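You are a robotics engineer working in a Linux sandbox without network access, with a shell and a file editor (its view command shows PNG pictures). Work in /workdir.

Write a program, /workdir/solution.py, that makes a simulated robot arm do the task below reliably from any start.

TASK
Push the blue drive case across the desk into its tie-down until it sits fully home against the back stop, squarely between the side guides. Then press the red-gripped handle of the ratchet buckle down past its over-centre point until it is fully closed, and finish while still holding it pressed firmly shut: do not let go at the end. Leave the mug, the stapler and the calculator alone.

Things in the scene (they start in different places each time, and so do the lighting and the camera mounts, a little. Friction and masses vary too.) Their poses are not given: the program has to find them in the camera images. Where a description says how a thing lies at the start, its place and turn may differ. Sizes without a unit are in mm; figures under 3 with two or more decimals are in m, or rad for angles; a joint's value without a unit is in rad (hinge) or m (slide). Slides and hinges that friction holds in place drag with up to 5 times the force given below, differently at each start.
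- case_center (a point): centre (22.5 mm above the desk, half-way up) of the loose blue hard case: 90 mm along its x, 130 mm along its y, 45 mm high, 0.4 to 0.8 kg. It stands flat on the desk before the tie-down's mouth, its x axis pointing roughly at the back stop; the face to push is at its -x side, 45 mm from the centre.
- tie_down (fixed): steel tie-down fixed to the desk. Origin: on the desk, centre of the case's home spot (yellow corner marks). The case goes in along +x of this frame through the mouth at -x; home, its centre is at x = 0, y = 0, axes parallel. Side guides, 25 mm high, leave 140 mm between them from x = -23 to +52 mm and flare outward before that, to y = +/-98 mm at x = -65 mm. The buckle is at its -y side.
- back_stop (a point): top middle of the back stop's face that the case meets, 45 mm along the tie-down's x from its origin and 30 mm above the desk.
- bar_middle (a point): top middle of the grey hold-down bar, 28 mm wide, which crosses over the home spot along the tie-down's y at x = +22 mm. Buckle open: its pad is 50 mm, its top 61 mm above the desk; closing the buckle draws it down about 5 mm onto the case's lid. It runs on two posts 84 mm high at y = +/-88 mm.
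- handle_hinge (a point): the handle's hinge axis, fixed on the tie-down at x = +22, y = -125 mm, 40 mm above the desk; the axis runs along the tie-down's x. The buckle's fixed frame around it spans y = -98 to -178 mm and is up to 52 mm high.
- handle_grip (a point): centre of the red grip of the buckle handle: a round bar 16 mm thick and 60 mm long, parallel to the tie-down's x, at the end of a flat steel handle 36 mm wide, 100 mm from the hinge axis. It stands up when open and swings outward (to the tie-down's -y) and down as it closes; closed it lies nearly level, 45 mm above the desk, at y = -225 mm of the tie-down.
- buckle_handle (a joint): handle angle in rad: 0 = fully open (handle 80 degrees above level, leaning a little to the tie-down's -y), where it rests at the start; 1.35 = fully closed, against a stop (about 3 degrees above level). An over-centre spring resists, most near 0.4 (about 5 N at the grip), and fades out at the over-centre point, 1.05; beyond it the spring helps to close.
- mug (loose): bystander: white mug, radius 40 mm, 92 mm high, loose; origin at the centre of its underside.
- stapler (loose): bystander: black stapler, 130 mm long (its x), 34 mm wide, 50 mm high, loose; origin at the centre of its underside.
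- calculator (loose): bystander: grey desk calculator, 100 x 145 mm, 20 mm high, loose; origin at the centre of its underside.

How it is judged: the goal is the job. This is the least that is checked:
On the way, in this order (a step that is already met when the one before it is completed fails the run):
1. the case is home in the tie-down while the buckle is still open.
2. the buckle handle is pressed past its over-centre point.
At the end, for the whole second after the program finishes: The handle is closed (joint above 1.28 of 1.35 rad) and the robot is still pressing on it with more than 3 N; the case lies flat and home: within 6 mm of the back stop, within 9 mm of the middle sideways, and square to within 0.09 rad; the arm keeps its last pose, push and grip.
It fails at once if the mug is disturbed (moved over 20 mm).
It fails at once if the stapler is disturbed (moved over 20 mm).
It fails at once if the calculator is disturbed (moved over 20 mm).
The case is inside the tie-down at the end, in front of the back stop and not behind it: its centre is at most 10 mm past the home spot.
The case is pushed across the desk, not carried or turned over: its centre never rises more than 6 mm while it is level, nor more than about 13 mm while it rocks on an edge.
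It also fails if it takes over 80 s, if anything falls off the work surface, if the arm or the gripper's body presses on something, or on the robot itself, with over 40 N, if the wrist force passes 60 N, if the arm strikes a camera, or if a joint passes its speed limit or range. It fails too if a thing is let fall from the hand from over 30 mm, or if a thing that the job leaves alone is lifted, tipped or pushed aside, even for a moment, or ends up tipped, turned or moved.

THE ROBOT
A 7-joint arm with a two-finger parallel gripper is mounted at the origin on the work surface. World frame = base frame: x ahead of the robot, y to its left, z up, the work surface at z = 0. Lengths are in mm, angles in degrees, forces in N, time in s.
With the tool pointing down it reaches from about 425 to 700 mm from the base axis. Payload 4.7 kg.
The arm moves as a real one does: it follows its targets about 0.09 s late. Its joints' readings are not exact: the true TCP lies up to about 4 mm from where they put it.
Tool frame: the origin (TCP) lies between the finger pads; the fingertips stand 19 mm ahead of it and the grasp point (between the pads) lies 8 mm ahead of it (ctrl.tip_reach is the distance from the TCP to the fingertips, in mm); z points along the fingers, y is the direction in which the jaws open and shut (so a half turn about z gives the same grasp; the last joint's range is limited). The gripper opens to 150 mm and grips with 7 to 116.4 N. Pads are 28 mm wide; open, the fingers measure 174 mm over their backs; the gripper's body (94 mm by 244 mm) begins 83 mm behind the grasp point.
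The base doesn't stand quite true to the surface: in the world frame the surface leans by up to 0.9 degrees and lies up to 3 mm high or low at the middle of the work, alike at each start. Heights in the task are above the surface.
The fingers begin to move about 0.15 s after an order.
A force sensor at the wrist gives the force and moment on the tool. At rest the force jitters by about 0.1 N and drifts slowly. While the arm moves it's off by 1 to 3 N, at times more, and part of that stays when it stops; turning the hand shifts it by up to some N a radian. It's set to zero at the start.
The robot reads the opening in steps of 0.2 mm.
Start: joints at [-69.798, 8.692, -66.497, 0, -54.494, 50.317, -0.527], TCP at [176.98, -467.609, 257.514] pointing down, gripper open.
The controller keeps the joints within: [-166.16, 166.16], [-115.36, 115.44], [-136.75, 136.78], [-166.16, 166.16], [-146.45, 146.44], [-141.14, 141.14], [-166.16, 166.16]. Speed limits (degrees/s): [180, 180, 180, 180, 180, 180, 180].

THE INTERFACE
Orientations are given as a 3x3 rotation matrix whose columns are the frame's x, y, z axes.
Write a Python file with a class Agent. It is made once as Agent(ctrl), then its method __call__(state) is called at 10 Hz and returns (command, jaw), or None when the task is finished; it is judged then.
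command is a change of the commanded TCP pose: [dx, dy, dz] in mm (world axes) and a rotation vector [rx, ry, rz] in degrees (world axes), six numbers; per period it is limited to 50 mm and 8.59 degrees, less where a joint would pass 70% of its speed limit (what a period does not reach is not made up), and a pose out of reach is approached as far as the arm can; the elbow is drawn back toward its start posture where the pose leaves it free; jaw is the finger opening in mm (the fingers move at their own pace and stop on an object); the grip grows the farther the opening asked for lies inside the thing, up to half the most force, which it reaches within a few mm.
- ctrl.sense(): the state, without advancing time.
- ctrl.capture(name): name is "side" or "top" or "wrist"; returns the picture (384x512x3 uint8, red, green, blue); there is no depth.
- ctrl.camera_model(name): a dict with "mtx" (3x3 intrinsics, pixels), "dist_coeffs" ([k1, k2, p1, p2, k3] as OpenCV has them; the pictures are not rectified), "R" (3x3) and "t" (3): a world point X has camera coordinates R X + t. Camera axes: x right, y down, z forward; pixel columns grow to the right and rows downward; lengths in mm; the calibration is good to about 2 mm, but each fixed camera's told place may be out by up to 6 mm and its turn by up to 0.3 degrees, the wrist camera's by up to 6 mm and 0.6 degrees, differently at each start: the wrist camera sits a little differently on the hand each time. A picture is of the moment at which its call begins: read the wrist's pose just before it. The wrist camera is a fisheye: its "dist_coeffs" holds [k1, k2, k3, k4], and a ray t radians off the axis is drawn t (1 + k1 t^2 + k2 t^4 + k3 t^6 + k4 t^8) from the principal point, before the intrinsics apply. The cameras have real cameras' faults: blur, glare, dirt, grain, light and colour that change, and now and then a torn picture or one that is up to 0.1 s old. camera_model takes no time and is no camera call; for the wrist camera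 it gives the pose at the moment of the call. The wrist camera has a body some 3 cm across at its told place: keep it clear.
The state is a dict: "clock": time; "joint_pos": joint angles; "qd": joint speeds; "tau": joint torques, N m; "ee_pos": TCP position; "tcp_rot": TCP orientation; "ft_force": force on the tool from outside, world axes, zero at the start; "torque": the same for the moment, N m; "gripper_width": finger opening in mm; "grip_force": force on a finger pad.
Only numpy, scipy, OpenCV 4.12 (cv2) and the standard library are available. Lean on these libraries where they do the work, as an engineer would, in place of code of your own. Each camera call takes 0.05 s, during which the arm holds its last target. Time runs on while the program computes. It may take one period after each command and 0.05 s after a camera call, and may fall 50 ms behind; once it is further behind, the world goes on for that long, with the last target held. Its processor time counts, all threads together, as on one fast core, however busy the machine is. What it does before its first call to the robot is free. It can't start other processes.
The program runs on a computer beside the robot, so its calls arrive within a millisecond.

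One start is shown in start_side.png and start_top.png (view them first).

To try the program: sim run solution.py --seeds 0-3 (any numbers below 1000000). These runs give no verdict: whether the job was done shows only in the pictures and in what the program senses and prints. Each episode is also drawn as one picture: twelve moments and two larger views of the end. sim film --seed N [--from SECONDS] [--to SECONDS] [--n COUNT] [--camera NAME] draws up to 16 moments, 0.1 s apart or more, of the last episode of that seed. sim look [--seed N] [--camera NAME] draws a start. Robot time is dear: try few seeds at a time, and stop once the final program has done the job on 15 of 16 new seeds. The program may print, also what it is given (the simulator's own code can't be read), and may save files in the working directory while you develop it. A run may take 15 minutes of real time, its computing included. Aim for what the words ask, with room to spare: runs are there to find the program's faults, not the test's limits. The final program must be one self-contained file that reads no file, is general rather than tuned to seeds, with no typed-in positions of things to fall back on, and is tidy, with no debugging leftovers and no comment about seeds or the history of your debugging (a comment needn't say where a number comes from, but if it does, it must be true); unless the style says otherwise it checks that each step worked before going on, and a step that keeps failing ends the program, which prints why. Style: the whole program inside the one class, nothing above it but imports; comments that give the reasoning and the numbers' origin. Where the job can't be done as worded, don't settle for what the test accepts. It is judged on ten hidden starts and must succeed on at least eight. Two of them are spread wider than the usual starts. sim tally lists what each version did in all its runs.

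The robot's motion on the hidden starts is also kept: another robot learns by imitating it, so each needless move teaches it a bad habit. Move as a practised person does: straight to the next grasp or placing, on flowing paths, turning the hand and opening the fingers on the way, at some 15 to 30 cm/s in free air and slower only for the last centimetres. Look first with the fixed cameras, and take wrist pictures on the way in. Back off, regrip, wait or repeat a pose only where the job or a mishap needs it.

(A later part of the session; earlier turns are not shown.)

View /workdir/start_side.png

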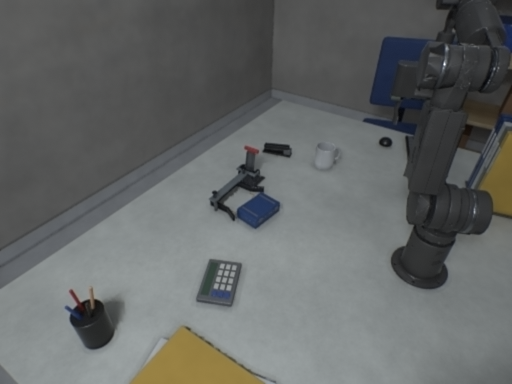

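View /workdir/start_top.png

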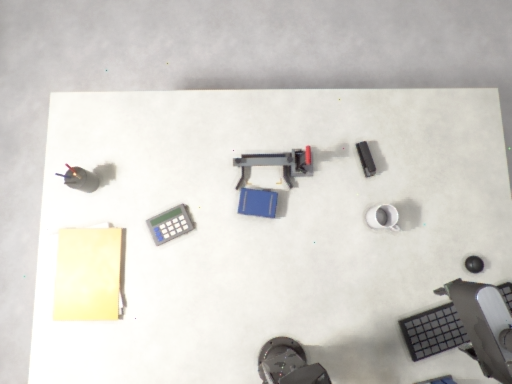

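```bash
cd /workdir; python3 - <<'E'
s=open('solution.py').read()
def R(a,b):
    global s
    assert s.count(a)==1,a
    s=s.replace(a,b)
R("""    # gripper's body, 94 higher, clears the posts (84) and the mug (92).
    PUSH_JAW, TIP_HEIGHT = 84.0, 18.0
""","""    # gripper's body, 94 higher, clears the posts (84) and the mug (92). Beside the case the tips
    # stay higher, above the guides (25) and the calculator (20).
    PUSH_JAW, PUSH_HEIGHT, NUDGE_HEIGHT = 84.0, 18.0, 29.0
""")
R("BLOCKED = 11.0 ","BLOCKED = 9.0  ")
R('''    def come_down(self, x, y, outward):
        """Arc over the things on the desk and come down at (x, y) of the case's frame, the last
        bit heading against `outward`. Wrist pictures on the way refine the goal."""''','''    def come_down(self, x, y, height, outward):
        """Arc over the things on the desk and come down at (x, y) of the case's frame, the last
        bit heading against `outward`. Wrist pictures refine the goal; each halts the target for
        0.05 s, so they are taken once the hand is slowing down."""''')
R("goal = self.by_case(x, y)\n","goal = self.by_case(x, y, height)\n")
R("look=lambda left: 25 < left < 230)","look=lambda left: 15 < left < 85)")
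R("- 7, 0.0, (-1, 0))","- 8, 0.0, self.PUSH_HEIGHT, (-1, 0))")
R("side * (touch[1] + 7), (0, side))","side * (touch[1] + 7), self.NUDGE_HEIGHT, (0, side))")
R("look=count % 2 == 1)\n","look=count % 3 == 2)\n")
R("""            corners = [(-5, 108), (-95, 125), (-100, 55), (-88, 0), (-touch[0] - 7, 0)]
            return [self.by_case(x, side * y) for x, y in corners], self.facing_case()
""","""            high, low = self.NUDGE_HEIGHT, self.PUSH_HEIGHT
            points = [(-5, 104, high), (-95, 120, high), (-100, 55, high), (-88, 0, low), (-touch[0] - 8, 0, low)]
            return [self.by_case(x, side * y, z) for x, y, z in points], self.facing_case()
""")
R("look=lambda left: 25 < left < 120)","look=lambda left: 15 < left < 60)")
R("look=count % 2 == 1 and left > 12)","look=count % 3 == 2 and left > 20)")
R("self.by_case(-touch, 0.0)[2]","self.by_case(-touch, 0.0, self.PUSH_HEIGHT)[2]")
R('''    def by_case(self, x, y):
        """The TCP's place for pushing, at (x, y) of the case's frame."""
        return self.in_world(self.CASE, [x, y, self.TIP_HEIGHT + self.ctrl.tip_reach])''','''    def by_case(self, x, y, height):
        """The TCP's place that puts the fingertips at (x, y, height) of the case's frame."""
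        return self.in_world(self.CASE, [x, y, height + self.ctrl.tip_reach])''')
R('''        It leans by 0.6 of the elevation: the tips stay within 32 degrees of square to the grip's path
        and end up pressing straight down. This way round, the turn swings the gripper's body away
        from the open handle."""
        lean = self.turn("x", -0.6 * elevation)
''','''        This way round, the turn swings the gripper's body away from the open handle. The hand leans
        38 degrees to start the grip outward, and eases to 8 to press it down; leaning moves the whole
        arm, so that is over before the stop is near."""
        lean = self.turn("x", -np.radians(8 + 30 * self.ease((np.degrees(elevation) - 10) / 80)))
''')
R("""            share = np.clip((np.r_[0, steps.cumsum()] / steps.sum() - turn[0]) / (turn[1] - turn[0]), 0, 1)
            spin = np.outer(share ** 2 * (3 - 2 * share), Rotation""","""            share = self.ease((np.r_[0, steps.cumsum()] / steps.sum() - turn[0]) / (turn[1] - turn[0]))
            spin = np.outer(share, Rotation""")
R("""    @staticmethod
    def advance(""","""    @staticmethod
    def ease(share):
        share = np.clip(share, 0.0, 1.0)
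        return share ** 2 * (3 - 2 * share)

    @staticmethod
    def advance(""")
R("""        start = self.pos
        # Draw back before rising, or the fingers would drag the case up with them.
        leave = [start + 28 * self.rot[:, 0], start + 20 * self.rot[:, 0] + [0, 0, 110]] if from_case else [
            start + [0, 0, 200], self.in_world(self.TIE, [22, -120, 260])]
""","""        start, back = self.pos, self.rot[:, 0]
        if from_case:       # draw back before rising, or the fingers would drag the case up with them
            leave = [start + 30 * back, start + 45 * back, start + 15 * back + [0, 0, 165]]
        else:               # straight up and over the top, as the handle may have sprung open again
            leave = [start + [0, 0, 200], self.in_world(self.TIE, [22, -120, 260])]
""")
R("min(self.speed + 20.0, 120.0, 15.0 + 4.0 * self.HANDLE","min(self.speed + 20.0, 120.0, 15.0 + 3.5 * self.HANDLE")
R("np.clip(0.04 * (self.HOLD - force), -1.0, 1.0)","np.clip(0.06 * (self.HOLD - force), -1.0, 1.0)")
R("abs(above) < 6:","abs(above) < 7:      # 7 at the grip is 0.07 rad")
R("""        # Past over-centre the handle no longer resists, and the hand has done turning.
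""","""        # Creep the rest, as the stop's height is only known to a few mm, then settle the force.
""")
R("[((0, 0, 22.5), (90, 130, 45), square, self.BLUE),              # case","[((0, 0, 22.5), (88, 128, 44), square, self.BLUE),              # case, less its rounded edges")
R("(-5.0, 0.99)","(-3.0, 0.99)")
R("(v < 214)","(v < 220)")
R("(28, 204, 6)","(28, 206, 6)"); R("(22, 2, 58)","(22, 3, 58)")
R("case[0] > -5 and","case[0] > -6 and")
R("count += 1\n            if look and look(left) and count % 2 == 0:\n                self.look_with_wrist()\n","count += 1\n            if look and look(left) and count >= next_look:\n                self.look_with_wrist()\n                next_look = count + 2\n")
R("start, start_rot, done, count = self.pos, self.rot, 0.0, 0","start, start_rot, done, count, next_look = self.pos, self.rot, 0.0, 0, 0")
open('solution.py','w').write(s)
E
python3 fake.py | sed -n '68,125p'; cat solution.py devtail.py > dev.py; sim run dev.py --seeds 7-7 ; sim run dev.py --seeds 35-35; python3 ana.py 2 v
```

```text
67 ['push_home'] [-68.4   0.1  37. ] [-53.7   0.8] 54 0.0 84.0 [-14.7  -0.    0.8]
68 ['push_home'] [-64.9   0.1  37. ] [-55.5   0.9] 35 0.0 84.0 [-9.4 -0.   0.8]
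69 ['push_home'] [-62.6   0.1  37. ] [-56.7   0.9] 23 0.0 84.0 [-5.9 -0.   0.8]
70 ['push_home'] [-61.    0.1  37. ] [-57.4   0.9] 16 0.0 84.0 [-3.6 -0.   0.8]
71 ['push_home'] [-59.4   0.1  37. ] [-57.4   0.9] 16 0.0 84.0 [-2.  -0.   0.8]
72 ['push_home'] [-57.8   0.1  37. ] [-57.4   0.9] 16 0.0 84.0 [-0.4 -0.   0.8]
73 ['push_home'] [-56.2   0.1  37. ] [-57.4   0.9] 16 0.0 84.0 [ 1.2 -0.   0.8]
74 ['go_to_handle', 'glide'] [-62.7   0.1  37.1] [-65.5   1. ] 65 0.0 84.0 [ 2.8 -0.   0.8]
75 ['go_to_handle', 'glide'] [-74.6  -0.1  41.6] [-77.4   1. ] 127 0.0 84.0 [ 2.8 -0.   0.8]
76 ['go_to_handle', 'glide'] [-80.5  -1.7  59.6] [-83.3  -0.5] 190 0.0 84.0 [ 2.8 -0.   0.8]
77 ['go_to_handle', 'glide'] [-76.9  -5.6  84. ] [-79.8  -4.5] 250 1.3 0.0 [ 2.8 -0.   0.8]
78 ['go_to_handle', 'glide'] [-70.4 -10.2 102.3] [-73.3  -9.2] 200 5.9 0.0 [ 2.8 -0.   0.8]
79 ['go_to_handle', 'glide'] [-63.9 -14.6 115.3] [-66.9 -13.6] 151 7.1 0.0 [ 2.8 -0.   0.8]
80 ['go_to_handle', 'glide'] [-57.5 -19.  125.7] [-60.6 -18.1] 130 7.4 0.0 [ 2.8 -0.   0.8]
81 ['go_to_handle', 'glide'] [-51.  -23.6 134.5] [-54.1 -22.8] 118 7.6 0.0 [ 2.8 -0.   0.8]
82 ['go_to_handle', 'glide'] [-44.4 -28.4 142.1] [-47.6 -27.8] 112 7.7 0.0 [ 2.8 -0.   0.8]
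83 ['go_to_handle', 'glide'] [-37.5 -33.7 148.7] [-40.8 -33.1] 109 7.7 0.0 [ 2.8 -0.   0.8]
84 ['go_to_handle', 'glide'] [-30.4 -39.4 154.4] [-33.7 -38.9] 108 7.7 0.0 [ 2.8 -0.   0.8]
85 ['go_to_handle', 'glide'] [-23.  -45.8 159.2] [-26.4 -45.4] 109 7.7 0.0 [ 2.8 -0.   0.8]
86 ['go_to_handle', 'glide'] [-15.1 -52.9 163. ] [-18.7 -52.6] 113 7.7 0.0 [ 2.8 -0.   0.8]
87 ['go_to_handle', 'glide'] [ -6.9 -61.1 165.8] [-10.5 -60.9] 120 7.6 0.0 [ 2.8 -0.   0.8]
88 ['go_to_handle', 'glide'] [  0.9 -69.6 167.2] [ -2.9 -69.6] 116 6.6 0.0 [ 2.8 -0.   0.8]
89 ['go_to_handle', 'glide'] [  7.9 -78.5 167.4] [  4.  -78.5] 113 5.4 0.0 [ 2.8 -0.   0.8]
90 ['go_to_handle', 'glide'] [ 13.9 -87.5 166.5] [  9.9 -87.6] 109 4.2 0.0 [ 2.8 -0.   0.8]
91 ['go_to_handle', 'glide'] [ 18.5 -96.6 164.8] [ 14.4 -96.8] 103 2.8 0.0 [ 2.8 -0.   0.8]
92 ['go_to_handle', 'glide'] [  21.2 -104.8  162.9] [  16.9 -105. ] 89 1.4 0.0 [ 2.8 -0.   0.8]
93 ['go_to_handle', 'glide'] [  22.  -111.8  161.2] [  17.7 -112.1] 73 0.4 0.0 [ 2.8 -0.   0.8]
94 ['press_handle'] [  22.  -120.   160.8] [  17.6 -120.3] 82 0.5 0.0 [ 2.8 -0.   0.8]
95 ['press_handle'] [  22.  -130.4  159.5] [  17.4 -130.6] 104 1.3 0.0 [ 2.8 -0.   0.8]
96 ['press_handle'] [  22.  -142.9  156.9] [  17.2 -143.1] 128 2.4 0.0 [ 2.8 -0.   0.8]
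97 ['press_handle'] [  22.  -155.2  153.1] [  17.1 -155.4] 129 3.1 0.0 [ 2.8 -0.   0.8]
98 ['press_handle'] [  22.  -167.1  148. ] [  16.9 -167.4] 130 3.6 0.0 [ 2.8 -0.   0.8]
99 ['press_handle'] [  22.  -178.4  141.7] [  16.8 -178.6] 130 3.8 0.0 [ 2.8 -0.   0.8]
100 ['press_handle'] [  22.  -188.8  134.1] [  16.6 -189.1] 129 3.8 0.0 [ 2.8 -0.   0.8]
101 ['press_handle'] [  22.  -198.1  125.4] [  16.5 -198.4] 127 3.6 0.0 [ 2.8 -0.   0.8]
102 ['press_handle'] [  22.  -206.1  115.7] [  16.4 -206.4] 126 3.2 0.0 [ 2.8 -0.   0.8]
103 ['press_handle'] [  22.  -212.5  105.2] [  16.3 -212.8] 123 2.5 0.0 [ 2.8 -0.   0.8]
104 ['press_handle'] [  22.  -217.1   94.3] [  16.2 -217.4] 118 1.5 0.0 [ 2.8 -0.   0.8]
105 ['press_handle'] [  22.  -219.1   87. ] [  16.2 -219.4] 76 0.4 0.0 [ 2.8 -0.   0.8]
106 ['press_handle'] [  22.  -220.    82.2] [  16.2 -220.3] 49 0.0 0.0 [ 2.8 -0.   0.8]
107 ['press_handle'] [  22.  -220.5   79. ] [  16.2 -220.7] 32 0.0 0.0 [ 2.8 -0.   0.8]
108 ['press_handle'] [  22.  -220.7   77.3] [  16.2 -220.9] 17 0.0 0.0 [ 2.8 -0.   0.8]
109 ['press_handle'] [  22.  -220.7   76. ] [  16.2 -220.9] 13 0.0 0.0 [ 2.8 -0.   0.8]
110 ['press_handle'] [  22.  -220.7   74.7] [  16.2 -220.9] 13 0.0 0.0 [ 2.8 -0.   0.8]
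111 ['press_handle'] [  22.  -220.7   73.4] [  16.2 -220.9] 13 0.0 0.0 [ 2.8 -0.   0.8]
112 ['press_handle'] [  22.  -220.7   72.1] [  16.2 -220.9] 13 0.0 0.0 [ 2.8 -0.   0.8]
113 ['press_handle'] [  22.  -220.7   70.8] [  16.2 -220.9] 13 0.0 0.0 [ 2.8 -0.   0.8]
114 ['press_handle'] [  22.  -220.7   70.6] [  16.2 -220.9] 3 0.0 0.0 [ 2.8 -0.   0.8]
115 ['press_handle'] [  22.  -220.7   70.4] [  16.2 -220.9] 1 0.0 0.0 [ 2.8 -0.   0.8]
116 ['press_handle'] [  22.  -220.7   70.3] [  16.2 -220.9] 1 0.0 0.0 [ 2.8 -0.   0.8]
The case is home and the buckle is held shut.
(660, 10, -12) (-117, 41, 8) [('nudge', 0), ('push_home', 55), ('go_to_handle', 74), ('press_handle', 94)] 117 minz 230 rot 7.7
The case is home and the buckle is held shut.
(570, -60, 2) (-120, 15, 0) [('go_behind_case', 0), ('push_home', 28), ('go_to_handle', 49), ('press_handle', 69)] 92 minz 221 rot 7.7
The case is home and the buckle is held shut.
(570, -60, 2) (-120, 20, 0) [('go_behind_case', 0), ('push_home', 28), ('go_to_handle', 49), ('press_handle', 69)] 92 minz 221 rot 7.7
The case is home and the buckle is held shut.
(570, -60, 2) (-120, 25, 0) [('go_behind_case', 0), ('push_home', 28), ('go_to_handle', 49), ('press_handle', 69)] 92 minz 222 rot 7.7
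seed 7: ran (14.97 s, 0.07 s of it while the program computed)
  peaks (forces smoothed over 0.04 s; joint_speed as a share of its limit): {'wrist_N': 18.15, 'joint_speed': 0.47}
  printed:
    The case is home and the buckle is held shut.
    619_208
seed 7 drawn, picture: /workdir/pics/film_12_7.png
1 run
seed 35: ran (14.03 s, 0.08 s of it while the program computed)
  peaks (forces smoothed over 0.04 s; joint_speed as a share of its limit): {'wrist_N': 19.12, 'joint_speed': 0.56}
  printed:
    The case is home and the buckle is held shut.
    580_-33
seed 35 drawn, picture: /workdir/pics/film_13_35.png
1 run
1799219206_619_208.pkl start [-126.9   39.1   11.2] end [-0.   0.6 -0. ] tip [  21.6 -221.1   54.1] F [ 0.2  1.1 11.7] latF 3.6 rej 0 / 13
     [('nudge', 0.0), ('push_home', 6.5), ('go_to_handle', 9.1), ('press_handle', 11.1), ('', 13.5)] desk [1.4 0.3 0.1] mount [-1.7  0.2 -3.6] dTie [0.1 2.4 0.3]
0.00 nudge/come_d [-372.4 -713.   257.6] [-372.4 -713.7  248.5] -63.3 F [0. 0. 0.] case [-126.9   39.1   11.2] (True, array([1.7, 0.5, 0.1]), np.float64(0.0))
0.28 nudge/come_d [-369.  -700.5  257.7] [-372.1 -713.6  249.1] -63.3 F [ 0.2 -0.9  1. ] case [-126.9   39.1   11.2] 
0.38 nudge/come_d [-364.  -681.7  257.9] [-372.7 -709.9  252.6] -63.8 F [ 0.7 -1.9  3.2] case [-126.9   39.1   11.2] 
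0.47 nudge/come_d [-357.3 -656.8  258.1] [-373.4 -698.6  255. ] -64.0 F [-1.8 -1.6  2.8] case [-126.9   39.1   11.2] 
0.57 nudge/come_d [-349.9 -629.4  258.4] [-363.9 -676.8  256.1] -63.3 F [4.2 0.3 3.4] case [-126.9   39.1   11.2] 
0.68 nudge/come_d [-342.5 -602.3  258.5] [-356.2 -650.9  256.8] -61.9 F [-0.8 -0.8  2.2] case [-126.9   39.1   11.2] 
3.38 nudge/come_d [-156.5   90.8  169.4] [-171.4   45.8  193.8] 10.6 F [-0.5 -0.2  4.6] case [-126.9   39.1   11.2] 
3.48 nudge/come_d [-151.4  109.2  147.6] [-165.    70.   179.4] 10.6 F [-1.   0.6  2.9] case [-126.9   39.1   11.2] 
3.58 nudge/come_d [-148.  121.  124.] [-161.    91.   161.1] 10.7 F [-1.3  1.2  3. ] case [-126.9   39.1   11.2] 
3.67 nudge/come_d [-146.   126.7  101.9] [-158.3  109.6  138.7] 11.0 F [0.1 0.5 2.3] case [-127.3   39.2   10.2] (True, array([ 0.3,  3.7, -0.7]), np.float64(-0.01))
3.83 nudge/come_d [-143.7  132.2   85.1] [-154.6  120.5  118.3] 10.9 F [-3.4 -3.2  6.2] case [-127.3   39.2   10.2] 
3.92 nudge/come_d [-143.   131.6   69.9] [-144.3  130.3  101.5] 10.5 F [1.  0.5 3.1] case [-127.4   39.5   10.2] (True, array([-0.3, -0.2,  0.1]), np.float64(-0.02))
4.08 nudge/come_d [-142.9  129.5   59.4] [-144.   132.    82.9] 10.1 F [-1.2 -0.4  5.1] case [-127.4   39.5   10.2] 
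4.17 nudge/come_d [-142.4  127.1   53. ] [-142.9  133.3   69.1] 10.2 F [0.2 0.1 2.1] case [-127.4   39.5   10.2] 
4.28 nudge/come_d [-141.8  123.4   50. ] [-146.   130.2   58.4] 10.4 F [-0.9 -0.8  1.8] case [-127.4   39.5   10.2] 
4.38 nudge        [-140.5  116.5   50. ] [-145.4  128.3   52.6] 10.5 F [0. 0. 0.] case [-127.4   39.5   10.2] 
4.47 nudge        [-138.9  107.6   50. ] [-142.8  123.8   48. ] 10.5 F [ 0.3  0.1 -0.3] case [-127.4   39.5   10.2] 
4.58 nudge        [-137.3   98.8   50. ] [-140.9  115.4   46.2] 10.4 F [-0.7 -0.5 -0.1] case [-130.2   39.2   11.4] (True, array([-4.3,  0.5,  1.4]), np.float64(0.01))
4.72 nudge        [-135.7   89.9   50. ] [-136.1  105.1   48.5] 10.2 F [ 1.   0.3 -0. ] case [-125.5   28.9   11.3] 
4.83 nudge        [-134.2   81.8   50. ] [-136.6   97.6   49.1] 10.4 F [-0.7  0.4 -0.5] case [-125.8   21.4   11.4] 
4.92 nudge        [-133.1   75.4   50. ] [-135.1   88.6   49.7] 10.4 F [ 0.1 -0.9 -0.1] case [-126.8   14.2   12. ] (True, array([-2.6,  1.9,  0.6]), np.float64(0.01))
5.08 nudge        [-132.3   71.    50. ] [-131.9   78.2   50. ] 10.1 F [ 0.6  0.6 -0. ] case [-124.1    3.7   11.7] 
5.17 nudge/glide  [-136.9   75.5   50.1] [-131.6   73.2   50.1] 10.1 F [ 0.1 -0.7 -0.3] case [-124.2   -3.5   11.9] 
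5.28 nudge/glide  [-148.5   81.3   50.3] [-131.4   69.8   50.1] 10.0 F [ 0.1 -0.8 -0.5] case [-124.2   -3.5   11.9] 
5.38 nudge/glide  [-167.7   83.9   50.4] [-133.2   68.6   50.2] 9.8 F [ 3.9 -3.9 -0.4] case [-124.2   -3.5   11.9] 
5.47 nudge/glide  [-187.3   80.3   50.3] [-150.    78.3   50.4] 10.0 F [0.  2.9 0. ] case [-124.2   -3.5   11.9] 
5.58 nudge/glide  [-204.2   70.    49.7] [-172.2   83.3   50.6] 10.7 F [ 1.5 -0.4 -0.7] case [-124.2   -3.5   11.9] 
5.67 nudge/glide  [-215.5   53.7   48.6] [-193.1   80.7   50.7] 11.5 F [-0.8  0.5 -0. ] case [-124.2   -3.5   11.9] 
5.78 nudge/glide  [-219.6   34.3   46.9] [-208.4   68.8   50.3] 11.7 F [-0.6 -1.2  0.4] case [-124.2   -3.5   11.9] 
5.88 nudge/glide  [-217.4   14.7   44.7] [-219.8   53.    49.3] 12.2 F [-0.9 -0.1  1.4] case [-124.2   -3.5   11.9] 
5.97 nudge/glide  [-211.6   -0.8   42.6] [-224.7   32.5   47.6] 12.5 F [-2.7 -1.9  0.4] case [-119.9   -4.3   10.2] (True, array([ 5. , -0.8, -1.7]), np.float64(0.01))
6.12 nudge/glide  [-199.1   -9.6   39.9] [-216.2    9.1   45. ] 11.9 F [-0.  -0.8 -0.1] case [-119.9   -4.3   10.2] 
6.22 nudge/glide  [-192.5  -14.5   38.9] [-208.    -2.7   43.3] 11.5 F [-0.7 -0.1 -0.7] case [-120.4   -5.    10.3] (True, array([-0.3, -0.7,  0. ]), np.float64(0.01))
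6.38 nudge/glide  [-186.3  -16.2   38.2] [-199.9  -13.9   39.2] 10.2 F [-0.1 -1.6  0.6] case [-120.4   -5.    10.3] 
6.47 push_home    [-179.9  -14.8   38.3] [-195.4  -15.7   37.7] 10.4 F [0. 0. 0.] case [-120.4   -5.    10.3] 
6.58 push_home    [-172.2   -9.2   38.3] [-187.6  -16.2   37.6] 10.4 F [ 1.8 -2.4 -0.4] case [-120.4   -5.    10.3] 
6.67 push_home    [-163.6   -3.9   38.1] [-179.2  -15.    37.9] 9.5 F [ 1.4 -2.4 -0.1] case [-120.7   -6.5   10.1] (True, array([-0.6, -1.5, -0.3]), np.float64(0.01))
6.83 push_home    [-154.8    0.2   38.1] [-171.3   -9.5   37.8] 5.9 F [-0.9 -3.6  1.2] case [-112.6   -4.7    6.6] 
6.92 push_home    [-145.8    0.7   38.2] [-164.1   -3.9   37.4] 3.0 F [ 0.5 -2.4 -0.1] case [-105.2   -2.1    3.7] 
7.03 push_home    [-136.8    1.5   38.2] [-156.     1.7   37.5] 0.6 F [ 1.  -1.9 -0. ] case [-97.9  -0.2   0.5] (True, array([-1.1, -1. , -0.9]), np.float64(0.0))
7.17 push_home    [-127.8    1.9   38.2] [-146.     3.3   37.9] 0.8 F [-0.5 -1.6  0. ] case [-87.9   1.5   0.6] 
7.28 push_home    [-118.8    2.2   38.2] [-136.8    2.8   37.8] 0.5 F [ 1.5 -1.5  0.1] case [-78.7   0.8   0.4] 
7.38 push_home    [-109.8    2.2   38.2] [-126.6    2.7   37.9] 0.3 F [ 0.7 -1.2 -0.5] case [-68.8   0.9   0.3] (True, array([-0.5,  0.3,  0.1]), np.float64(0.0))
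7.53 push_home    [-100.8    2.2   38.3] [-115.8    1.7   38.3] 0.0 F [ 1.1 -1.5 -0.4] case [-58.   -0.4   0. ] 
7.62 push_home    [-91.8   2.1  38.3] [-108.9    2.3   38.1] -0.2 F [-0.1  0.2 -0.2] case [-51.1  -0.   -0.2] 
7.72 push_home    [-82.8   2.2  38.4] [-98.9   2.3  38.2] -0.2 F [ 1.4 -1.7 -1.1] case [-45.2   0.1  -0.2] (True, array([-4. ,  0.2, -0. ]), np.float64(0.04))
7.88 push_home    [-74.3   2.1  38.4] [-89.    1.6  38.4] -0.2 F [ 0.1 -1.8 -0.1] case [-35.3  -0.5  -0.2] 
7.97 push_home    [-68.8   2.1  38.5] [-81.8   2.3  38.3] -0.3 F [ 0.2 -1.6  0.5] case [-28.1   0.1  -0.3] 
8.07 push_home    [-65.2   2.1  38.5] [-72.9   2.2  38.4] -0.2 F [ 1.7 -1.3 -0.6] case [-19.2  -0.   -0.2] 
8.18 push_home    [-62.9   2.1  38.5] [-67.9   1.7  38.4] -0.2 F [ 0.8 -1.9 -0.9] case [-14.3  -0.5  -0.2] 
8.28 push_home    [-61.3   2.1  38.6] [-64.8   1.8  38.4] -0.1 F [ 1.1 -1.9 -0.8] case [-11.1  -0.4  -0.2] 
8.38 push_home    [-59.7   2.1  38.6] [-62.7   1.9  38.4] -0.1 F [ 1.1 -1.9 -1. ] case [-9.  -0.2 -0.1] 
8.47 push_home    [-58.1   2.1  38.6] [-61.2   2.   38.4] -0.0 F [ 0.8 -1.8 -0.7] case [-7.5 -0.  -0.1] 
8.57 push_home    [-56.5   2.   38.6] [-59.6   2.2  38.5] -0.0 F [ 1.  -1.9 -0.6] case [-6.   0.2 -0. ] 
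8.68 push_home    [-54.9   2.   38.6] [-58.1   2.4  38.4] 0.0 F [ 0.9 -1.9 -0.9] case [-4.4  0.4 -0. ] 
8.78 push_home    [-53.3   2.   38.6] [-57.3   2.4  38.4] -0.0 F [-1.7 -0.9  0.4] case [-3.6  0.4 -0. ] 
8.88 push_home    [-51.7   2.   38.6] [-57.2   2.3  38.4] 0.0 F [-5.5  0.3  3. ] case [-3.6  0.3 -0. ] 
8.97 push_home    [-50.1   2.   38.6] [-57.2   2.3  38.3] 0.0 F [-8.   0.2  5. ] case [-3.6  0.3 -0. ] 
9.07 go_to_handle [-56.6   2.   38.7] [-57.2   2.3  38.3] 0.0 F [-11.1   0.5   7. ] case [-0.   0.6 -0. ] (True, array([ 3.7, -0.7, -0. ]), np.float64(-0.0))
9.22 go_to_handle [-68.5   1.9  43.2] [-57.2   2.3  38.3] 0.0 F [-11.8   0.8   7. ] case [-0.   0.6 -0. ] 
9.32 go_to_handle [-74.6   0.2  61.1] [-57.4   2.3  39.1] -0.1 F [ 2.6 -2.1 -3.1] case [-0.   0.6 -0. ] 
9.43 go_to_handle [-71.4  -3.8  85.5] [-61.2   1.8  47.8] -0.3 F [ 1.4 -2.  -3. ] case [-0.   0.6 -0. ] 
9.53 go_to_handle [-65.4  -8.5 103.7] [-70.3  -1.1  65.3] -0.7 F [ 0.8 -1.6 -0.3] case [-0.   0.6 -0. ] 
9.62 go_to_handle [-59.4 -12.9 116.7] [-70.2  -6.   85.1] -2.5 F [ 0.3 -0.7  0.3] case [-0.   0.6 -0. ] 
9.72 go_to_handle [-53.4 -17.4 127.1] [-61.6 -13.2 103.7] -8.0 F [ 2.3 -1.7  0.9] case [-0.   0.6 -0. ] 
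9.82 go_to_handle [-47.3 -22.2 136. ] [-55.1 -21.1 116. ] -14.6 F [ 2.7 -3.5 -1. ] case [-0.   0.6 -0. ] 
9.93 go_to_handle [-41.  -27.2 143.6] [-49.8 -23.1 129.5] -21.1 F [ 2.4 -2.6  0.8] case [-0.   0.6 -0. ] 
10.03 go_to_handle [-34.5 -32.6 150.3] [-43.6 -25.  139.2] -27.6 F [ 1.9 -0.4 -0.4] case [-0.   0.6 -0. ] 
10.12 go_to_handle [-27.8 -38.5 156.1] [-38.9 -27.6 146.4] -34.1 F [ 2.4 -1.1 -0.7] case [-0.   0.6 -0. ] 
10.22 go_to_handle [-20.7 -45.1 161. ] [-30.8 -30.7 152.5] -40.7 F [ 2.3 -0.2 -1.4] case [-0.   0.6 -0. ] 
10.32 go_to_handle [-13.3 -52.5 164.9] [-23.7 -37.  158.1] -47.6 F [ 1.3 -1.6 -0.8] case [-0.   0.6 -0. ] 
10.43 go_to_handle [ -5.5 -61.  167.7] [-16.4 -43.5 162.4] -54.6 F [ 2.3 -1.3  0.1] case [-0.   0.6 -0. ] 
10.53 go_to_handle [  1.8 -69.9 169.1] [ -8.9 -51.4 165.9] -61.9 F [ 2.3 -2.1  0.4] case [-0.   0.6 -0. ] 
10.62 go_to_handle [  8.3 -78.9 169.2] [ -2.7 -60.4 167.9] -69.0 F [ 1.6 -2.7  0.5] case [-0.   0.6 -0. ] 
10.72 go_to_handle [ 13.8 -88.1 168.3] [  3.9 -67.3 168.4] -75.4 F [ 1.2 -0.4 -0.1] case [-0.   0.6 -0. ] 
< truncated lines 150-157 >
...67.4  149.8] [  23.9 -143.1  158.5] -90.0 F [-1.8  3.7  5.7] case [-0.   0.6 -0. ] 
11.62 press_handle [  21.2 -178.6  143.4] [  23.9 -155.6  155. ] -90.0 F [-1.9  4.3  7.5] case [-0.   0.6 -0. ] 
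11.72 press_handle [  21.2 -189.   135.9] [  24.  -167.9  150.1] -90.0 F [-2.1  3.3  7.2] case [-0.   0.6 -0. ] 
11.82 press_handle [  21.3 -198.3  127.2] [  24.  -179.8  143.8] -90.0 F [-0.7  2.6  6. ] case [-0.   0.6 -0. ] 
11.93 press_handle [  21.3 -206.3  117.4] [  23.9 -190.7  136. ] -90.1 F [1.7 2.4 6.5] case [-0.   0.6 -0. ] 
12.03 press_handle [  21.4 -212.7  106.9] [  24.  -200.4  127.1] -90.1 F [1.1 1.8 5.9] case [-0.   0.6 -0. ] 
12.12 press_handle [  21.5 -217.3   96. ] [  24.  -208.8  117.1] -89.9 F [1.8 1.5 5.7] case [-0.   0.6 -0. ] 
12.22 press_handle [  21.5 -219.3   88.7] [  24.  -216.   106.3] -89.9 F [1.8 1.3 4.8] case [-0.   0.6 -0. ] 
12.32 press_handle [  21.5 -220.2   83.9] [  23.3 -223.2   95.6] -89.9 F [1.  0.8 3. ] case [-0.   0.6 -0. ] 
12.43 press_handle [  21.5 -220.6   80.7] [  22.4 -228.5   88.2] -90.3 F [ 1.2 -4.8  2.2] case [-0.   0.6 -0. ] 
12.53 press_handle [  21.6 -220.8   79. ] [  22.2 -224.    84.4] -90.1 F [ 0.8 -1.1  2.6] case [-0.   0.6 -0. ] 
12.62 press_handle [  21.6 -220.8   77.7] [  22. -221.   82.] -89.8 F [ 1.  -0.1  2.5] case [-0.   0.6 -0. ] 
12.72 press_handle [  21.6 -220.8   76.4] [  22.  -218.9   80.8] -89.7 F [ 0.9 -0.6  2.8] case [-0.   0.6 -0. ] 
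12.82 press_handle [  21.6 -220.8   75.1] [  22.  -218.    79.8] -89.7 F [0.7 0.2 2.7] case [-0.   0.6 -0. ] 
12.93 press_handle [  21.6 -220.8   73.8] [  22.1 -218.4   78.8] -89.8 F [ 0.7 -0.7  3.1] case [-0.   0.6 -0. ] 
13.03 press_handle [  21.6 -220.8   72.5] [  21.8 -218.3   76.5] -89.8 F [ 0.9 -0.4  2.6] case [-0.   0.6 -0. ] 
13.12 press_handle [  21.6 -220.8   72.1] [  21.6 -218.4   75. ] -89.8 F [ 0.  -0.   6.3] case [-0.   0.6 -0. ] 
13.22 press_handle [  21.6 -220.8   71.8] [  21.6 -218.5   74.9] -89.8 F [-0.   0.9  9.8] case [-0.   0.6 -0. ] 
13.32 press_handle [  21.6 -220.8   71.6] [  21.6 -218.4   74.9] -89.8 F [ 0.2  1.  10.6] case [-0.   0.6 -0. ] 
13.43 press_handle [  21.6 -220.8   71.5] [  21.6 -218.4   74.9] -89.8 F [ 0.   1.2 11.4] case [-0.   0.6 -0. ] 
13.53              [  21.6 -220.8   71.5] [  21.6 -218.4   74.9] -89.8 F [ 0.1  1.1 11.7] case [-0.   0.6 -0. ] 
1799219222_580_-33.pkl start [-133.8  -51.8   14.5] end [-0.7  0.2  0.4] tip [  22.5 -224.4   57.4] F [-3.4  0.1 12.7] latF 2.8 rej 0 / 14
     [('nudge', 0.0), ('push_home', 5.4), ('go_to_handle', 8.3), ('press_handle', 10.4), ('', 12.6)] desk [-1.3  0.3  0.3] mount [-0.2  1.9  0.7] dTie [ 1.7 -3.   0.3]
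0.00 nudge/come_d [-468.9 -349.9  257.6] [-471.3 -348.3  248.4] -79.4 F [0. 0. 0.] case [-133.8  -51.8   14.5] (True, array([-1.9,  1.3, -0.2]), np.float64(0.0))
0.28 nudge/come_d [-457.8 -343.4  257.6] [-470.8 -348.4  248.6] -79.5 F [-0.3  0.1  0.7] case [-133.8  -51.8   14.5] 
0.38 nudge/come_d [-441.7 -334.   257.6] [-469.4 -348.   252.6] -80.0 F [-1.7 -0.5  4.9] case [-133.8  -51.8   14.5] 
0.48 nudge/come_d [-421.7 -322.3  257.6] [-459.2 -342.6  255.2] -79.4 F [-1.7 -0.6  2.8] case [-133.8  -51.8   14.5] 
0.58 nudge/come_d [-401.1 -310.3  257.3] [-437.9 -331.8  255.9] -77.1 F [1.5 0.1 2.7] case [-133.8  -51.8   14.5] 
0.68 nudge/come_d [-382.  -299.1  256.9] [-417.7 -320.1  256. ] -73.5 F [-0.6  0.   3.3] case [-133.8  -51.8   14.5] 
2.28 nudge/come_d [-119.4 -146.8  136. ] [-137.5 -154.1  183.3] 14.3 F [ 1.1 -0.7  3.9] case [-133.8  -51.8   14.5] 
2.38 nudge/come_d [-115.2 -143.5  111.8] [-125.  -146.5  158.7] 14.8 F [3.  0.6 4. ] case [-133.8  -51.8   14.5] 
2.48 nudge/come_d [-113.4 -141.    91.1] [-117.6 -141.1  132.6] 14.8 F [1.8 1.3 3.4] case [-134.3  -52.2   14.6] (True, array([-0.8, -3.6,  0.5]), np.float64(0.0))
2.63 nudge/come_d [-113.6 -142.2   72.9] [-116.2 -137.1  108.3] 14.6 F [-2.4  2.2  6.7] case [-134.3  -52.2   14.6] 
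2.73 nudge/come_d [-113.8 -139.9   60. ] [-110.7 -139.1   88.6] 14.6 F [2.9 0.5 2.2] case [-135.   -52.2   14.4] (True, array([-0.5, -0.7, -0.2]), np.float64(-0.0))
2.88 nudge/come_d [-115.2 -138.1   51.5] [-114.6 -138.3   70.2] 14.8 F [ 0.3 -0.   5.2] case [-135.   -52.2   14.4] 
2.98 nudge/come_d [-115.7 -135.9   47.6] [-113.8 -139.1   58.6] 14.6 F [ 0.7 -0.5  1.2] case [-135.   -52.2   14.4] 
3.08 nudge/come_d [-116.4 -133.3   46.2] [-114.9 -138.4   51.1] 14.4 F [-0.  -0.6  2.9] case [-135.   -52.2   14.4] 
3.18 nudge        [-118.1 -126.5   46.2] [-115.9 -136.1   47.1] 14.4 F [0. 0. 0.] case [-135.   -52.2   14.4] 
3.28 nudge        [-120.4 -117.8   46.2] [-117.5 -132.3   43.6] 14.3 F [-0.3  0.2 -1.3] case [-135.   -52.2   14.4] 
3.38 nudge        [-122.6 -109.1   46.2] [-119.4 -127.    43.7] 14.2 F [-0.2 -0.3 -0.4] case [-137.   -53.7   13.8] (True, array([-1.2, -1.6, -0.6]), np.float64(0.02))
3.53 nudge        [-124.9 -100.4   46.2] [-121.  -118.6   45.2] 14.2 F [ 0.9 -1.3 -1.3] case [-138.6  -45.3   13.8] 
3.63 nudge        [-127.1  -91.7   46.2] [-124.3 -110.9   45.7] 13.8 F [-0.3 -3.  -1.8] case [-141.5  -37.5   13.4] 
3.73 nudge        [-129.   -84.5   46.2] [-125.7  -99.8   46. ] 13.9 F [ 1.   0.7 -0.4] case [-143.4  -27.4   12.9] (True, array([ 0.2, -1.1, -0.6]), np.float64(0.01))
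3.88 nudge        [-130.3  -79.4   46.2] [-126.1  -87.8   46.4] 14.6 F [ 1.3 -1.  -1.5] case [-144.5  -15.6   13.5] 
3.98 nudge        [-131.2  -75.7   46.2] [-127.9  -81.6   46.4] 14.6 F [-0.1 -0.4 -0.1] case [-146.4   -9.4   13.6] 
4.08 nudge/glide  [-132.9  -82.    46.1] [-129.5  -77.5   46.5] 14.5 F [ 0.7 -0.3 -0.1] case [-149.3   -3.    12.7] (True, array([ 0.2,  0.7, -0.7]), np.float64(0.01))
4.23 nudge/glide  [-140.9  -92.1   45.9] [-130.4  -74.9   46.4] 14.7 F [ 0.4 -0.4  0.7] case [-149.3   -3.    12.7] 
4.33 nudge/glide  [-157.7 -101.8   45.6] [-133.7  -81.2   46.2] 14.8 F [-0.2  0.6 -0.3] case [-149.3   -3.    12.7] 
4.43 nudge/glide  [-177.2 -105.2   45.2] [-143.7  -92.4   45.7] 14.6 F [ 1.4 -0.9 -0.4] case [-149.3   -3.    12.7] 
4.53 nudge/glide  [-196.6 -100.8   44.5] [-161.7 -102.1   45.4] 14.2 F [ 1.  -0.5 -0.2] case [-149.3   -3.    12.7] 
4.63 nudge/glide  [-212.4  -88.9   43.2] [-183.8 -108.1   45.1] 13.3 F [-1.2 -2.1  0.6] case [-149.3   -3.    12.7] 
4.73 nudge/glide  [-222.8  -72.1   41.5] [-203.3 -103.6   44.5] 13.3 F [-1.  -1.4 -0.5] case [-149.3   -3.    12.7] 
4.83 nudge/glide  [-227.8  -53.2   39.4] [-216.8  -88.8   43.2] 12.9 F [-0.   2.5  0.1] case [-149.3   -3.    12.7] 
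4.93 nudge/glide  [-227.9  -37.6   37.5] [-226.9  -71.9   41.6] 12.5 F [0.5 1.9 0.9] case [-147.6   -2.    13.9] (True, array([1.8, 1.5, 1. ]), np.float64(-0.0))
5.08 nudge/glide  [-222.4  -26.2   36.2] [-229.3  -48.3   39.2] 13.0 F [ 1.   1.3 -0.3] case [-147.6   -2.    13.9] 
5.18 nudge/glide  [-218.4  -20.2   35.4] [-225.8  -38.4   37.9] 13.0 F [-0.8 -0.8 -0.3] case [-147.6   -2.    13.9] 
5.28 nudge/glide  [-213.7  -17.6   35.2] [-222.3  -26.5   36.6] 13.6 F [-0.4  1.2 -0.7] case [-147.6   -2.    13.9] 
5.38 push_home    [-207.4  -15.9   35.2] [-218.7  -19.6   36.4] 13.9 F [0. 0. 0.] case [-147.6   -2.    13.9] 
5.48 push_home    [-199.7  -11.5   35.2] [-216.7  -15.3   33.2] 13.8 F [ 0.3  1.2 -2.4] case [-147.6   -2.    13.9] 
5.58 push_home    [-191.3   -7.4   34.9] [-210.   -13.1   33.2] 13.1 F [ 0.   0.3 -0.9] case [-146.1   -0.1   13.7] (True, array([ 1.2,  1.8, -0.2]), np.float64(0.03))
5.73 push_home    [-182.6   -3.3   34.9] [-200.1   -9.8   33.3] 9.7 F [ 0.2  1.1 -0.3] case [-141.    -0.2   12.1] 
5.83 push_home    [-173.7    0.1   34.9] [-196.3   -6.6   32.6] 6.1 F [-2.   1.6 -1.5] case [-136.7   -0.6    8.5] 
5.93 push_home    [-164.7    0.7   34.9] [-186.8   -3.8   32.8] 2.5 F [-1.  -0.2 -1.9] case [-130.3   -2.5    2.6] (True, array([-3.2, -1.8, -2.3]), np.float64(0.0))
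6.08 push_home    [-155.7    0.9   34.9] [-176.7    0.6   33. ] -0.2 F [-2.2  2.4 -0.3] case [-120.2   -0.7   -0.1] 
6.18 push_home    [-146.7    1.    35. ] [-166.7    0.7   33.3] -0.3 F [-0.6  1.4 -2.6] case [-110.2   -0.6   -0.2] 
6.28 push_home    [-137.7    1.2   35. ] [-155.5    0.5   34.2] -0.2 F [ 0.   0.5 -2.5] case [-98.7  -1.3  -0.4] (True, array([ 0.7, -0.3, -0.3]), np.float64(-0.0))
6.43 push_home    [-128.7    1.4   35. ] [-144.9    1.    34.9] -0.1 F [-2.4  0.9  0.2] case [-88.2  -0.7  -0.3] 
6.53 push_home    [-119.7    1.5   35. ] [-137.1    1.    34.7] -0.2 F [-1.3  0.8 -0.2] case [-80.4  -0.8  -0.3] 
6.63 push_home    [-110.7    1.8   35. ] [-126.9    0.8   34.9] -0.1 F [ 0.   0.7 -2.5] case [-70.9  -1.4  -0.4] (True, array([-0.2, -0.5, -0. ]), np.float64(0.0))
6.78 push_home    [-101.7    1.9   35.1] [-117.5    1.4   35.1] -0.1 F [-2.4  1.1  0.3] case [-61.5  -0.9  -0.3] 
6.88 push_home    [-92.7   2.   35.1] [-109.7    1.2   34.9] -0.1 F [-1.3  1.1 -1. ] case [-53.6  -1.1  -0.4] 
6.98 push_home    [-83.7   2.1  35.1] [-99.7   1.2  35. ] -0.1 F [-0.5  1.2 -1.7] case [-43.6  -0.9  -0.2] (True, array([0.1, 0.1, 0.2]), np.float64(0.0))
7.13 push_home    [-74.9   2.   35.1] [-90.5   1.8  35.2] -0.0 F [-2.2  0.5  1.2] case [-34.3  -0.2  -0.2] 
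7.23 push_home    [-69.2   2.   35.2] [-82.6   1.6  35. ] -0.1 F [-0.9  1.4 -1.2] case [-26.5  -0.5  -0.2] 
7.33 push_home    [-65.5   2.   35.2] [-73.4   1.4  35.1] -0.0 F [ 0.8  1.3 -1.9] case [-17.2  -0.6  -0.1] 
7.43 push_home    [-63.1   2.   35.3] [-68.5   1.6  35.2] -0.0 F [-0.3  0.8 -0.6] case [-12.4  -0.4  -0.1] 
7.53 push_home    [-61.5   2.   35.3] [-65.1   1.9  35.1] -0.0 F [-0.6  0.9 -1. ] case [-9.  -0.1 -0.1] 
7.63 push_home    [-59.9   2.   35.3] [-62.8   2.1  35.2] -0.0 F [-0.4  1.  -1.4] case [-6.7  0.1 -0.1] 
7.73 push_home    [-58.3   2.   35.3] [-61.3   2.2  35.2] -0.0 F [-0.3  1.  -1. ] case [-5.2  0.2 -0.1] 
7.83 push_home    [-56.7   2.   35.3] [-59.7   2.2  35.2] -0.0 F [-0.5  1.1 -0.9] case [-3.5  0.2 -0.1] 
7.93 push_home    [-55.1   2.   35.3] [-58.    2.2  35.2] -0.0 F [-0.5  1.2 -1.2] case [-1.9  0.1 -0.1] 
8.03 push_home    [-53.5   2.   35.3] [-57.4   2.   35.2] 0.2 F [-2.8  0.9  0.2] case [-1.2  0.2  0.1] 
8.13 push_home    [-51.9   2.   35.3] [-57.3   1.8  35.1] 0.4 F [-6.1  1.4  2.7] case [-1.1  0.2  0.2] 
8.23 push_home    [-50.3   2.   35.3] [-57.3   1.8  35.1] 0.4 F [-8.7  2.8  5.5] case [-1.2  0.2  0.2] 
8.33 go_to_handle [-56.8   2.   35.5] [-57.3   1.8  35.1] 0.4 F [-11.4   3.9   8. ] case [-0.7  0.2  0.4] (True, array([ 0.7, -0.1,  0.1]), np.float64(-0.01))
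8.48 go_to_handle [-68.7   1.8  39.9] [-57.3   1.8  35.1] 0.4 F [-11.6   4.1   6.3] case [-0.7  0.2  0.4] 
8.58 go_to_handle [-74.8   0.2  57.8] [-57.4   1.5  36.3] 0.4 F [ 0.9  1.1 -4.2] case [-0.7  0.2  0.4] 
8.68 go_to_handle [-71.6  -3.9  82.2] [-60.4   1.1  45.6] 0.6 F [ 0.6  1.4 -3.9] case [-0.7  0.2  0.4] 
8.78 go_to_handle [-65.5  -8.6 100.4] [-68.8   1.8  61.8] 0.3 F [ 0.3  1.1 -1.2] case [-0.7  0.2  0.4] 
8.88 go_to_handle [-59.5 -13.1 113.4] [-69.2  -1.9  82.2] -2.6 F [-0.   0.6 -2.3] case [-0.7  0.2  0.4] 
8.98 go_to_handle [-53.5 -17.6 123.8] [-63.7 -11.7 100.9] -8.3 F [-0.4 -1.9 -0.3] case [-0.7  0.2  0.4] 
9.08 go_to_handle [-47.3 -22.3 132.6] [-57.2 -15.4 116.7] -14.7 F [2.9 0.7 0.4] case [-0.7  0.2  0.4] 
9.18 go_to_handle [-41.1 -27.4 140.3] [-51.7 -19.9 127.9] -21.4 F [-0.7  1.  -0.7] case [-0.7  0.2  0.4] 
9.28 go_to_handle [-34.6 -32.8 147. ] [-46.  -24.5 136.2] -28.2 F [ 0.9  1.1 -0.2] case [-0.7  0.2  0.4] 
9.38 go_to_handle [-27.8 -38.8 152.7] [-39.9 -29.6 143.5] -34.9 F [-0.6  1.4 -0.8] case [-0.7  0.2  0.4] 
9.48 go_to_handle [-20.7 -45.4 157.5] [-34.1 -34.9 150.8] -41.7 F [-1.2  1.4  1.4] case [-0.7  0.2  0.4] 
9.58 go_to_handle [-13.3 -52.9 161.4] [-29.  -40.  153.3] -48.6 F [-1.4  1.4 -1.6] case [-0.7  0.2  0.4] 
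9.68 go_to_handle [ -5.5 -61.4 164.2] [-21.7 -45.6 157.8] -55.5 F [-0.4  1.6 -1.5] case [-0.7  0.2  0.4] 
9.78 go_to_handle [  1.8 -70.3 165.5] [-12.9 -50.7 161.5] -62.5 F [ 0.   2.1 -0.9] case [-0.7  0.2  0.4] 
9.88 go_to_handle [  8.3 -79.3 165.6] [ -4.1 -57.4 163.6] -69.6 F [-0.4  2.9 -0.8] case [-0.7  0.2  0.4] 
9.98 go_to_handle [ 13.8 -88.5 164.7] [  2.9 -66.5 164.6] -76.1 F [ 0.2  3.2 -1.4] case [-0.7  0.2  0.4] 
10.08 go_to_handle [ 18.  -97.7 163. ] [ 10.7 -75.5 164.2] -81.5 F [-0.   2.2 -0.9] case [-0.7  0.2  0.4] 
10.18 go_to_handle [  20.4 -105.9  161.1] [ 18.4 -83.1 162.9] -85.6 F [ 0.2  1.9 -0.8] case [-0.7  0.2  0.4] 
10.28 go_to_handle [  21.1 -112.6  159.5] [ 22.5 -91.  160.9] -88.1 F [ 0.1  1.8 -1.8] case [-0.7  0.2  0.4] 
10.38 press_handle [  21.1 -120.7  159. ] [  23.4 -100.8  159.8] -89.4 F [0. 0. 0.] case [-0.7  0.2  0.4] 
10.48 press_handle [  21.1 -131.1  157.7] [  22.7 -110.2  158.8] -89.9 F [-0.3  1.  -0.5] case [-0.7  0.2  0.4] 
10.58 press_handle [  21.1 -143.6  155. ] [  21.4 -122.4  160. ] -89.9 F [-0.1  1.6 -0.9] case [-0.7  0.2  0.4] 
10.68 press_handle [  21.1 -155.9  151.2] [  21.3 -133.3  158.8] -89.8 F [-1.3  3.9  2.1] case [-0.7  0.2  0.4] 
10.78 press_handle [  21.1 -167.8  146. ] [  21.2 -145.7  156. ] -89.6 F [-0.7  3.8  2.5] case [-0.7  0.2  0.4] 
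10.88 press_handle [  21.2 -179.   139.6] [  21.2 -158.   151.9] -89.4 F [-0.6  4.   2.2] case [-0.7  0.2  0.4] 
10.98 press_handle [  21.2 -189.4  132. ] [  21.1 -169.9  146.5] -89.2 F [0.8 3.  3.1] case [-0.7  0.2  0.4] 
11.08 press_handle [  21.3 -198.7  123.3] [  21.1 -181.   139.7] -89.3 F [0.7 3.1 2.5] case [-0.7  0.2  0.4] 
11.18 press_handle [  21.3 -206.6  113.6] [  20.7 -191.7  131.9] -89.3 F [1.5 2.  2. ] case [-0.7  0.2  0.4] 
11.28 press_handle [  21.4 -213.   103. ] [  20.4 -201.2  122.8] -89.4 F [0.9 1.5 2. ] case [-0.7  0.2  0.4] 
11.38 press_handle [  21.4 -217.5   92.1] [  19.9 -209.5  112.7] -89.4 F [0.8 0.7 2.1] case [-0.7  0.2  0.4] 
11.48 press_handle [  21.5 -219.5   84.8] [  18.9 -216.7  101.6] -89.6 F [ 0.9 -1.2  0.9] case [-0.7  0.2  0.4] 
11.58 press_handle [  21.5 -220.4   79.9] [  15.6 -224.2   90.6] -90.1 F [-0.3 -1.2 -1.2] case [-0.7  0.2  0.4] 
11.68 press_handle [  21.5 -220.8   76.8] [  13.3 -225.4   83.4] -90.4 F [-1.8  0.5 -0.4] case [-0.7  0.2  0.4] 
11.78 press_handle [  21.5 -221.    75.1] [  20.6 -221.7   81.6] -89.9 F [-0.3 -1.5 -0.5] case [-0.7  0.2  0.4] 
11.88 press_handle [  21.5 -221.    73.8] [  25.3 -218.4   80.3] -89.5 F [ 1.4  1.7 -0.4] case [-0.7  0.2  0.4] 
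11.98 press_handle [  21.5 -221.    72.5] [  24.5 -220.8   78.6] -89.8 F [-0.1 -1.9 -0. ] case [-0.7  0.2  0.4] 
12.08 press_handle [  21.5 -221.    71.2] [  22.5 -221.6   75.6] -90.0 F [-0.8 -1.  -0.2] case [-0.7  0.2  0.4] 
12.18 press_handle [  21.5 -221.    70.9] [  22.5 -221.7   74.9] -90.0 F [-2.6 -1.2  8.9] case [-0.7  0.2  0.4] 
12.28 press_handle [  21.5 -221.    70.7] [  22.4 -221.7   74.9] -90.0 F [-3.1 -0.1  9.7] case [-0.7  0.2  0.4] 
12.38 press_handle [  21.5 -221.    70.5] [  22.5 -221.7   74.9] -90.0 F [-3.2  0.2 11.6] case [-0.7  0.2  0.4] 
12.48 press_handle [  21.5 -221.    70.4] [  22.5 -221.7   74.9] -90.0 F [-3.3  0.5 11.6] case [-0.7  0.2  0.4] 
12.58              [  21.5 -221.    70.4] [  22.5 -221.7   74.8] -90.0 F [-3.4  0.7 12.7] case [-0.7  0.2  0.4]
```

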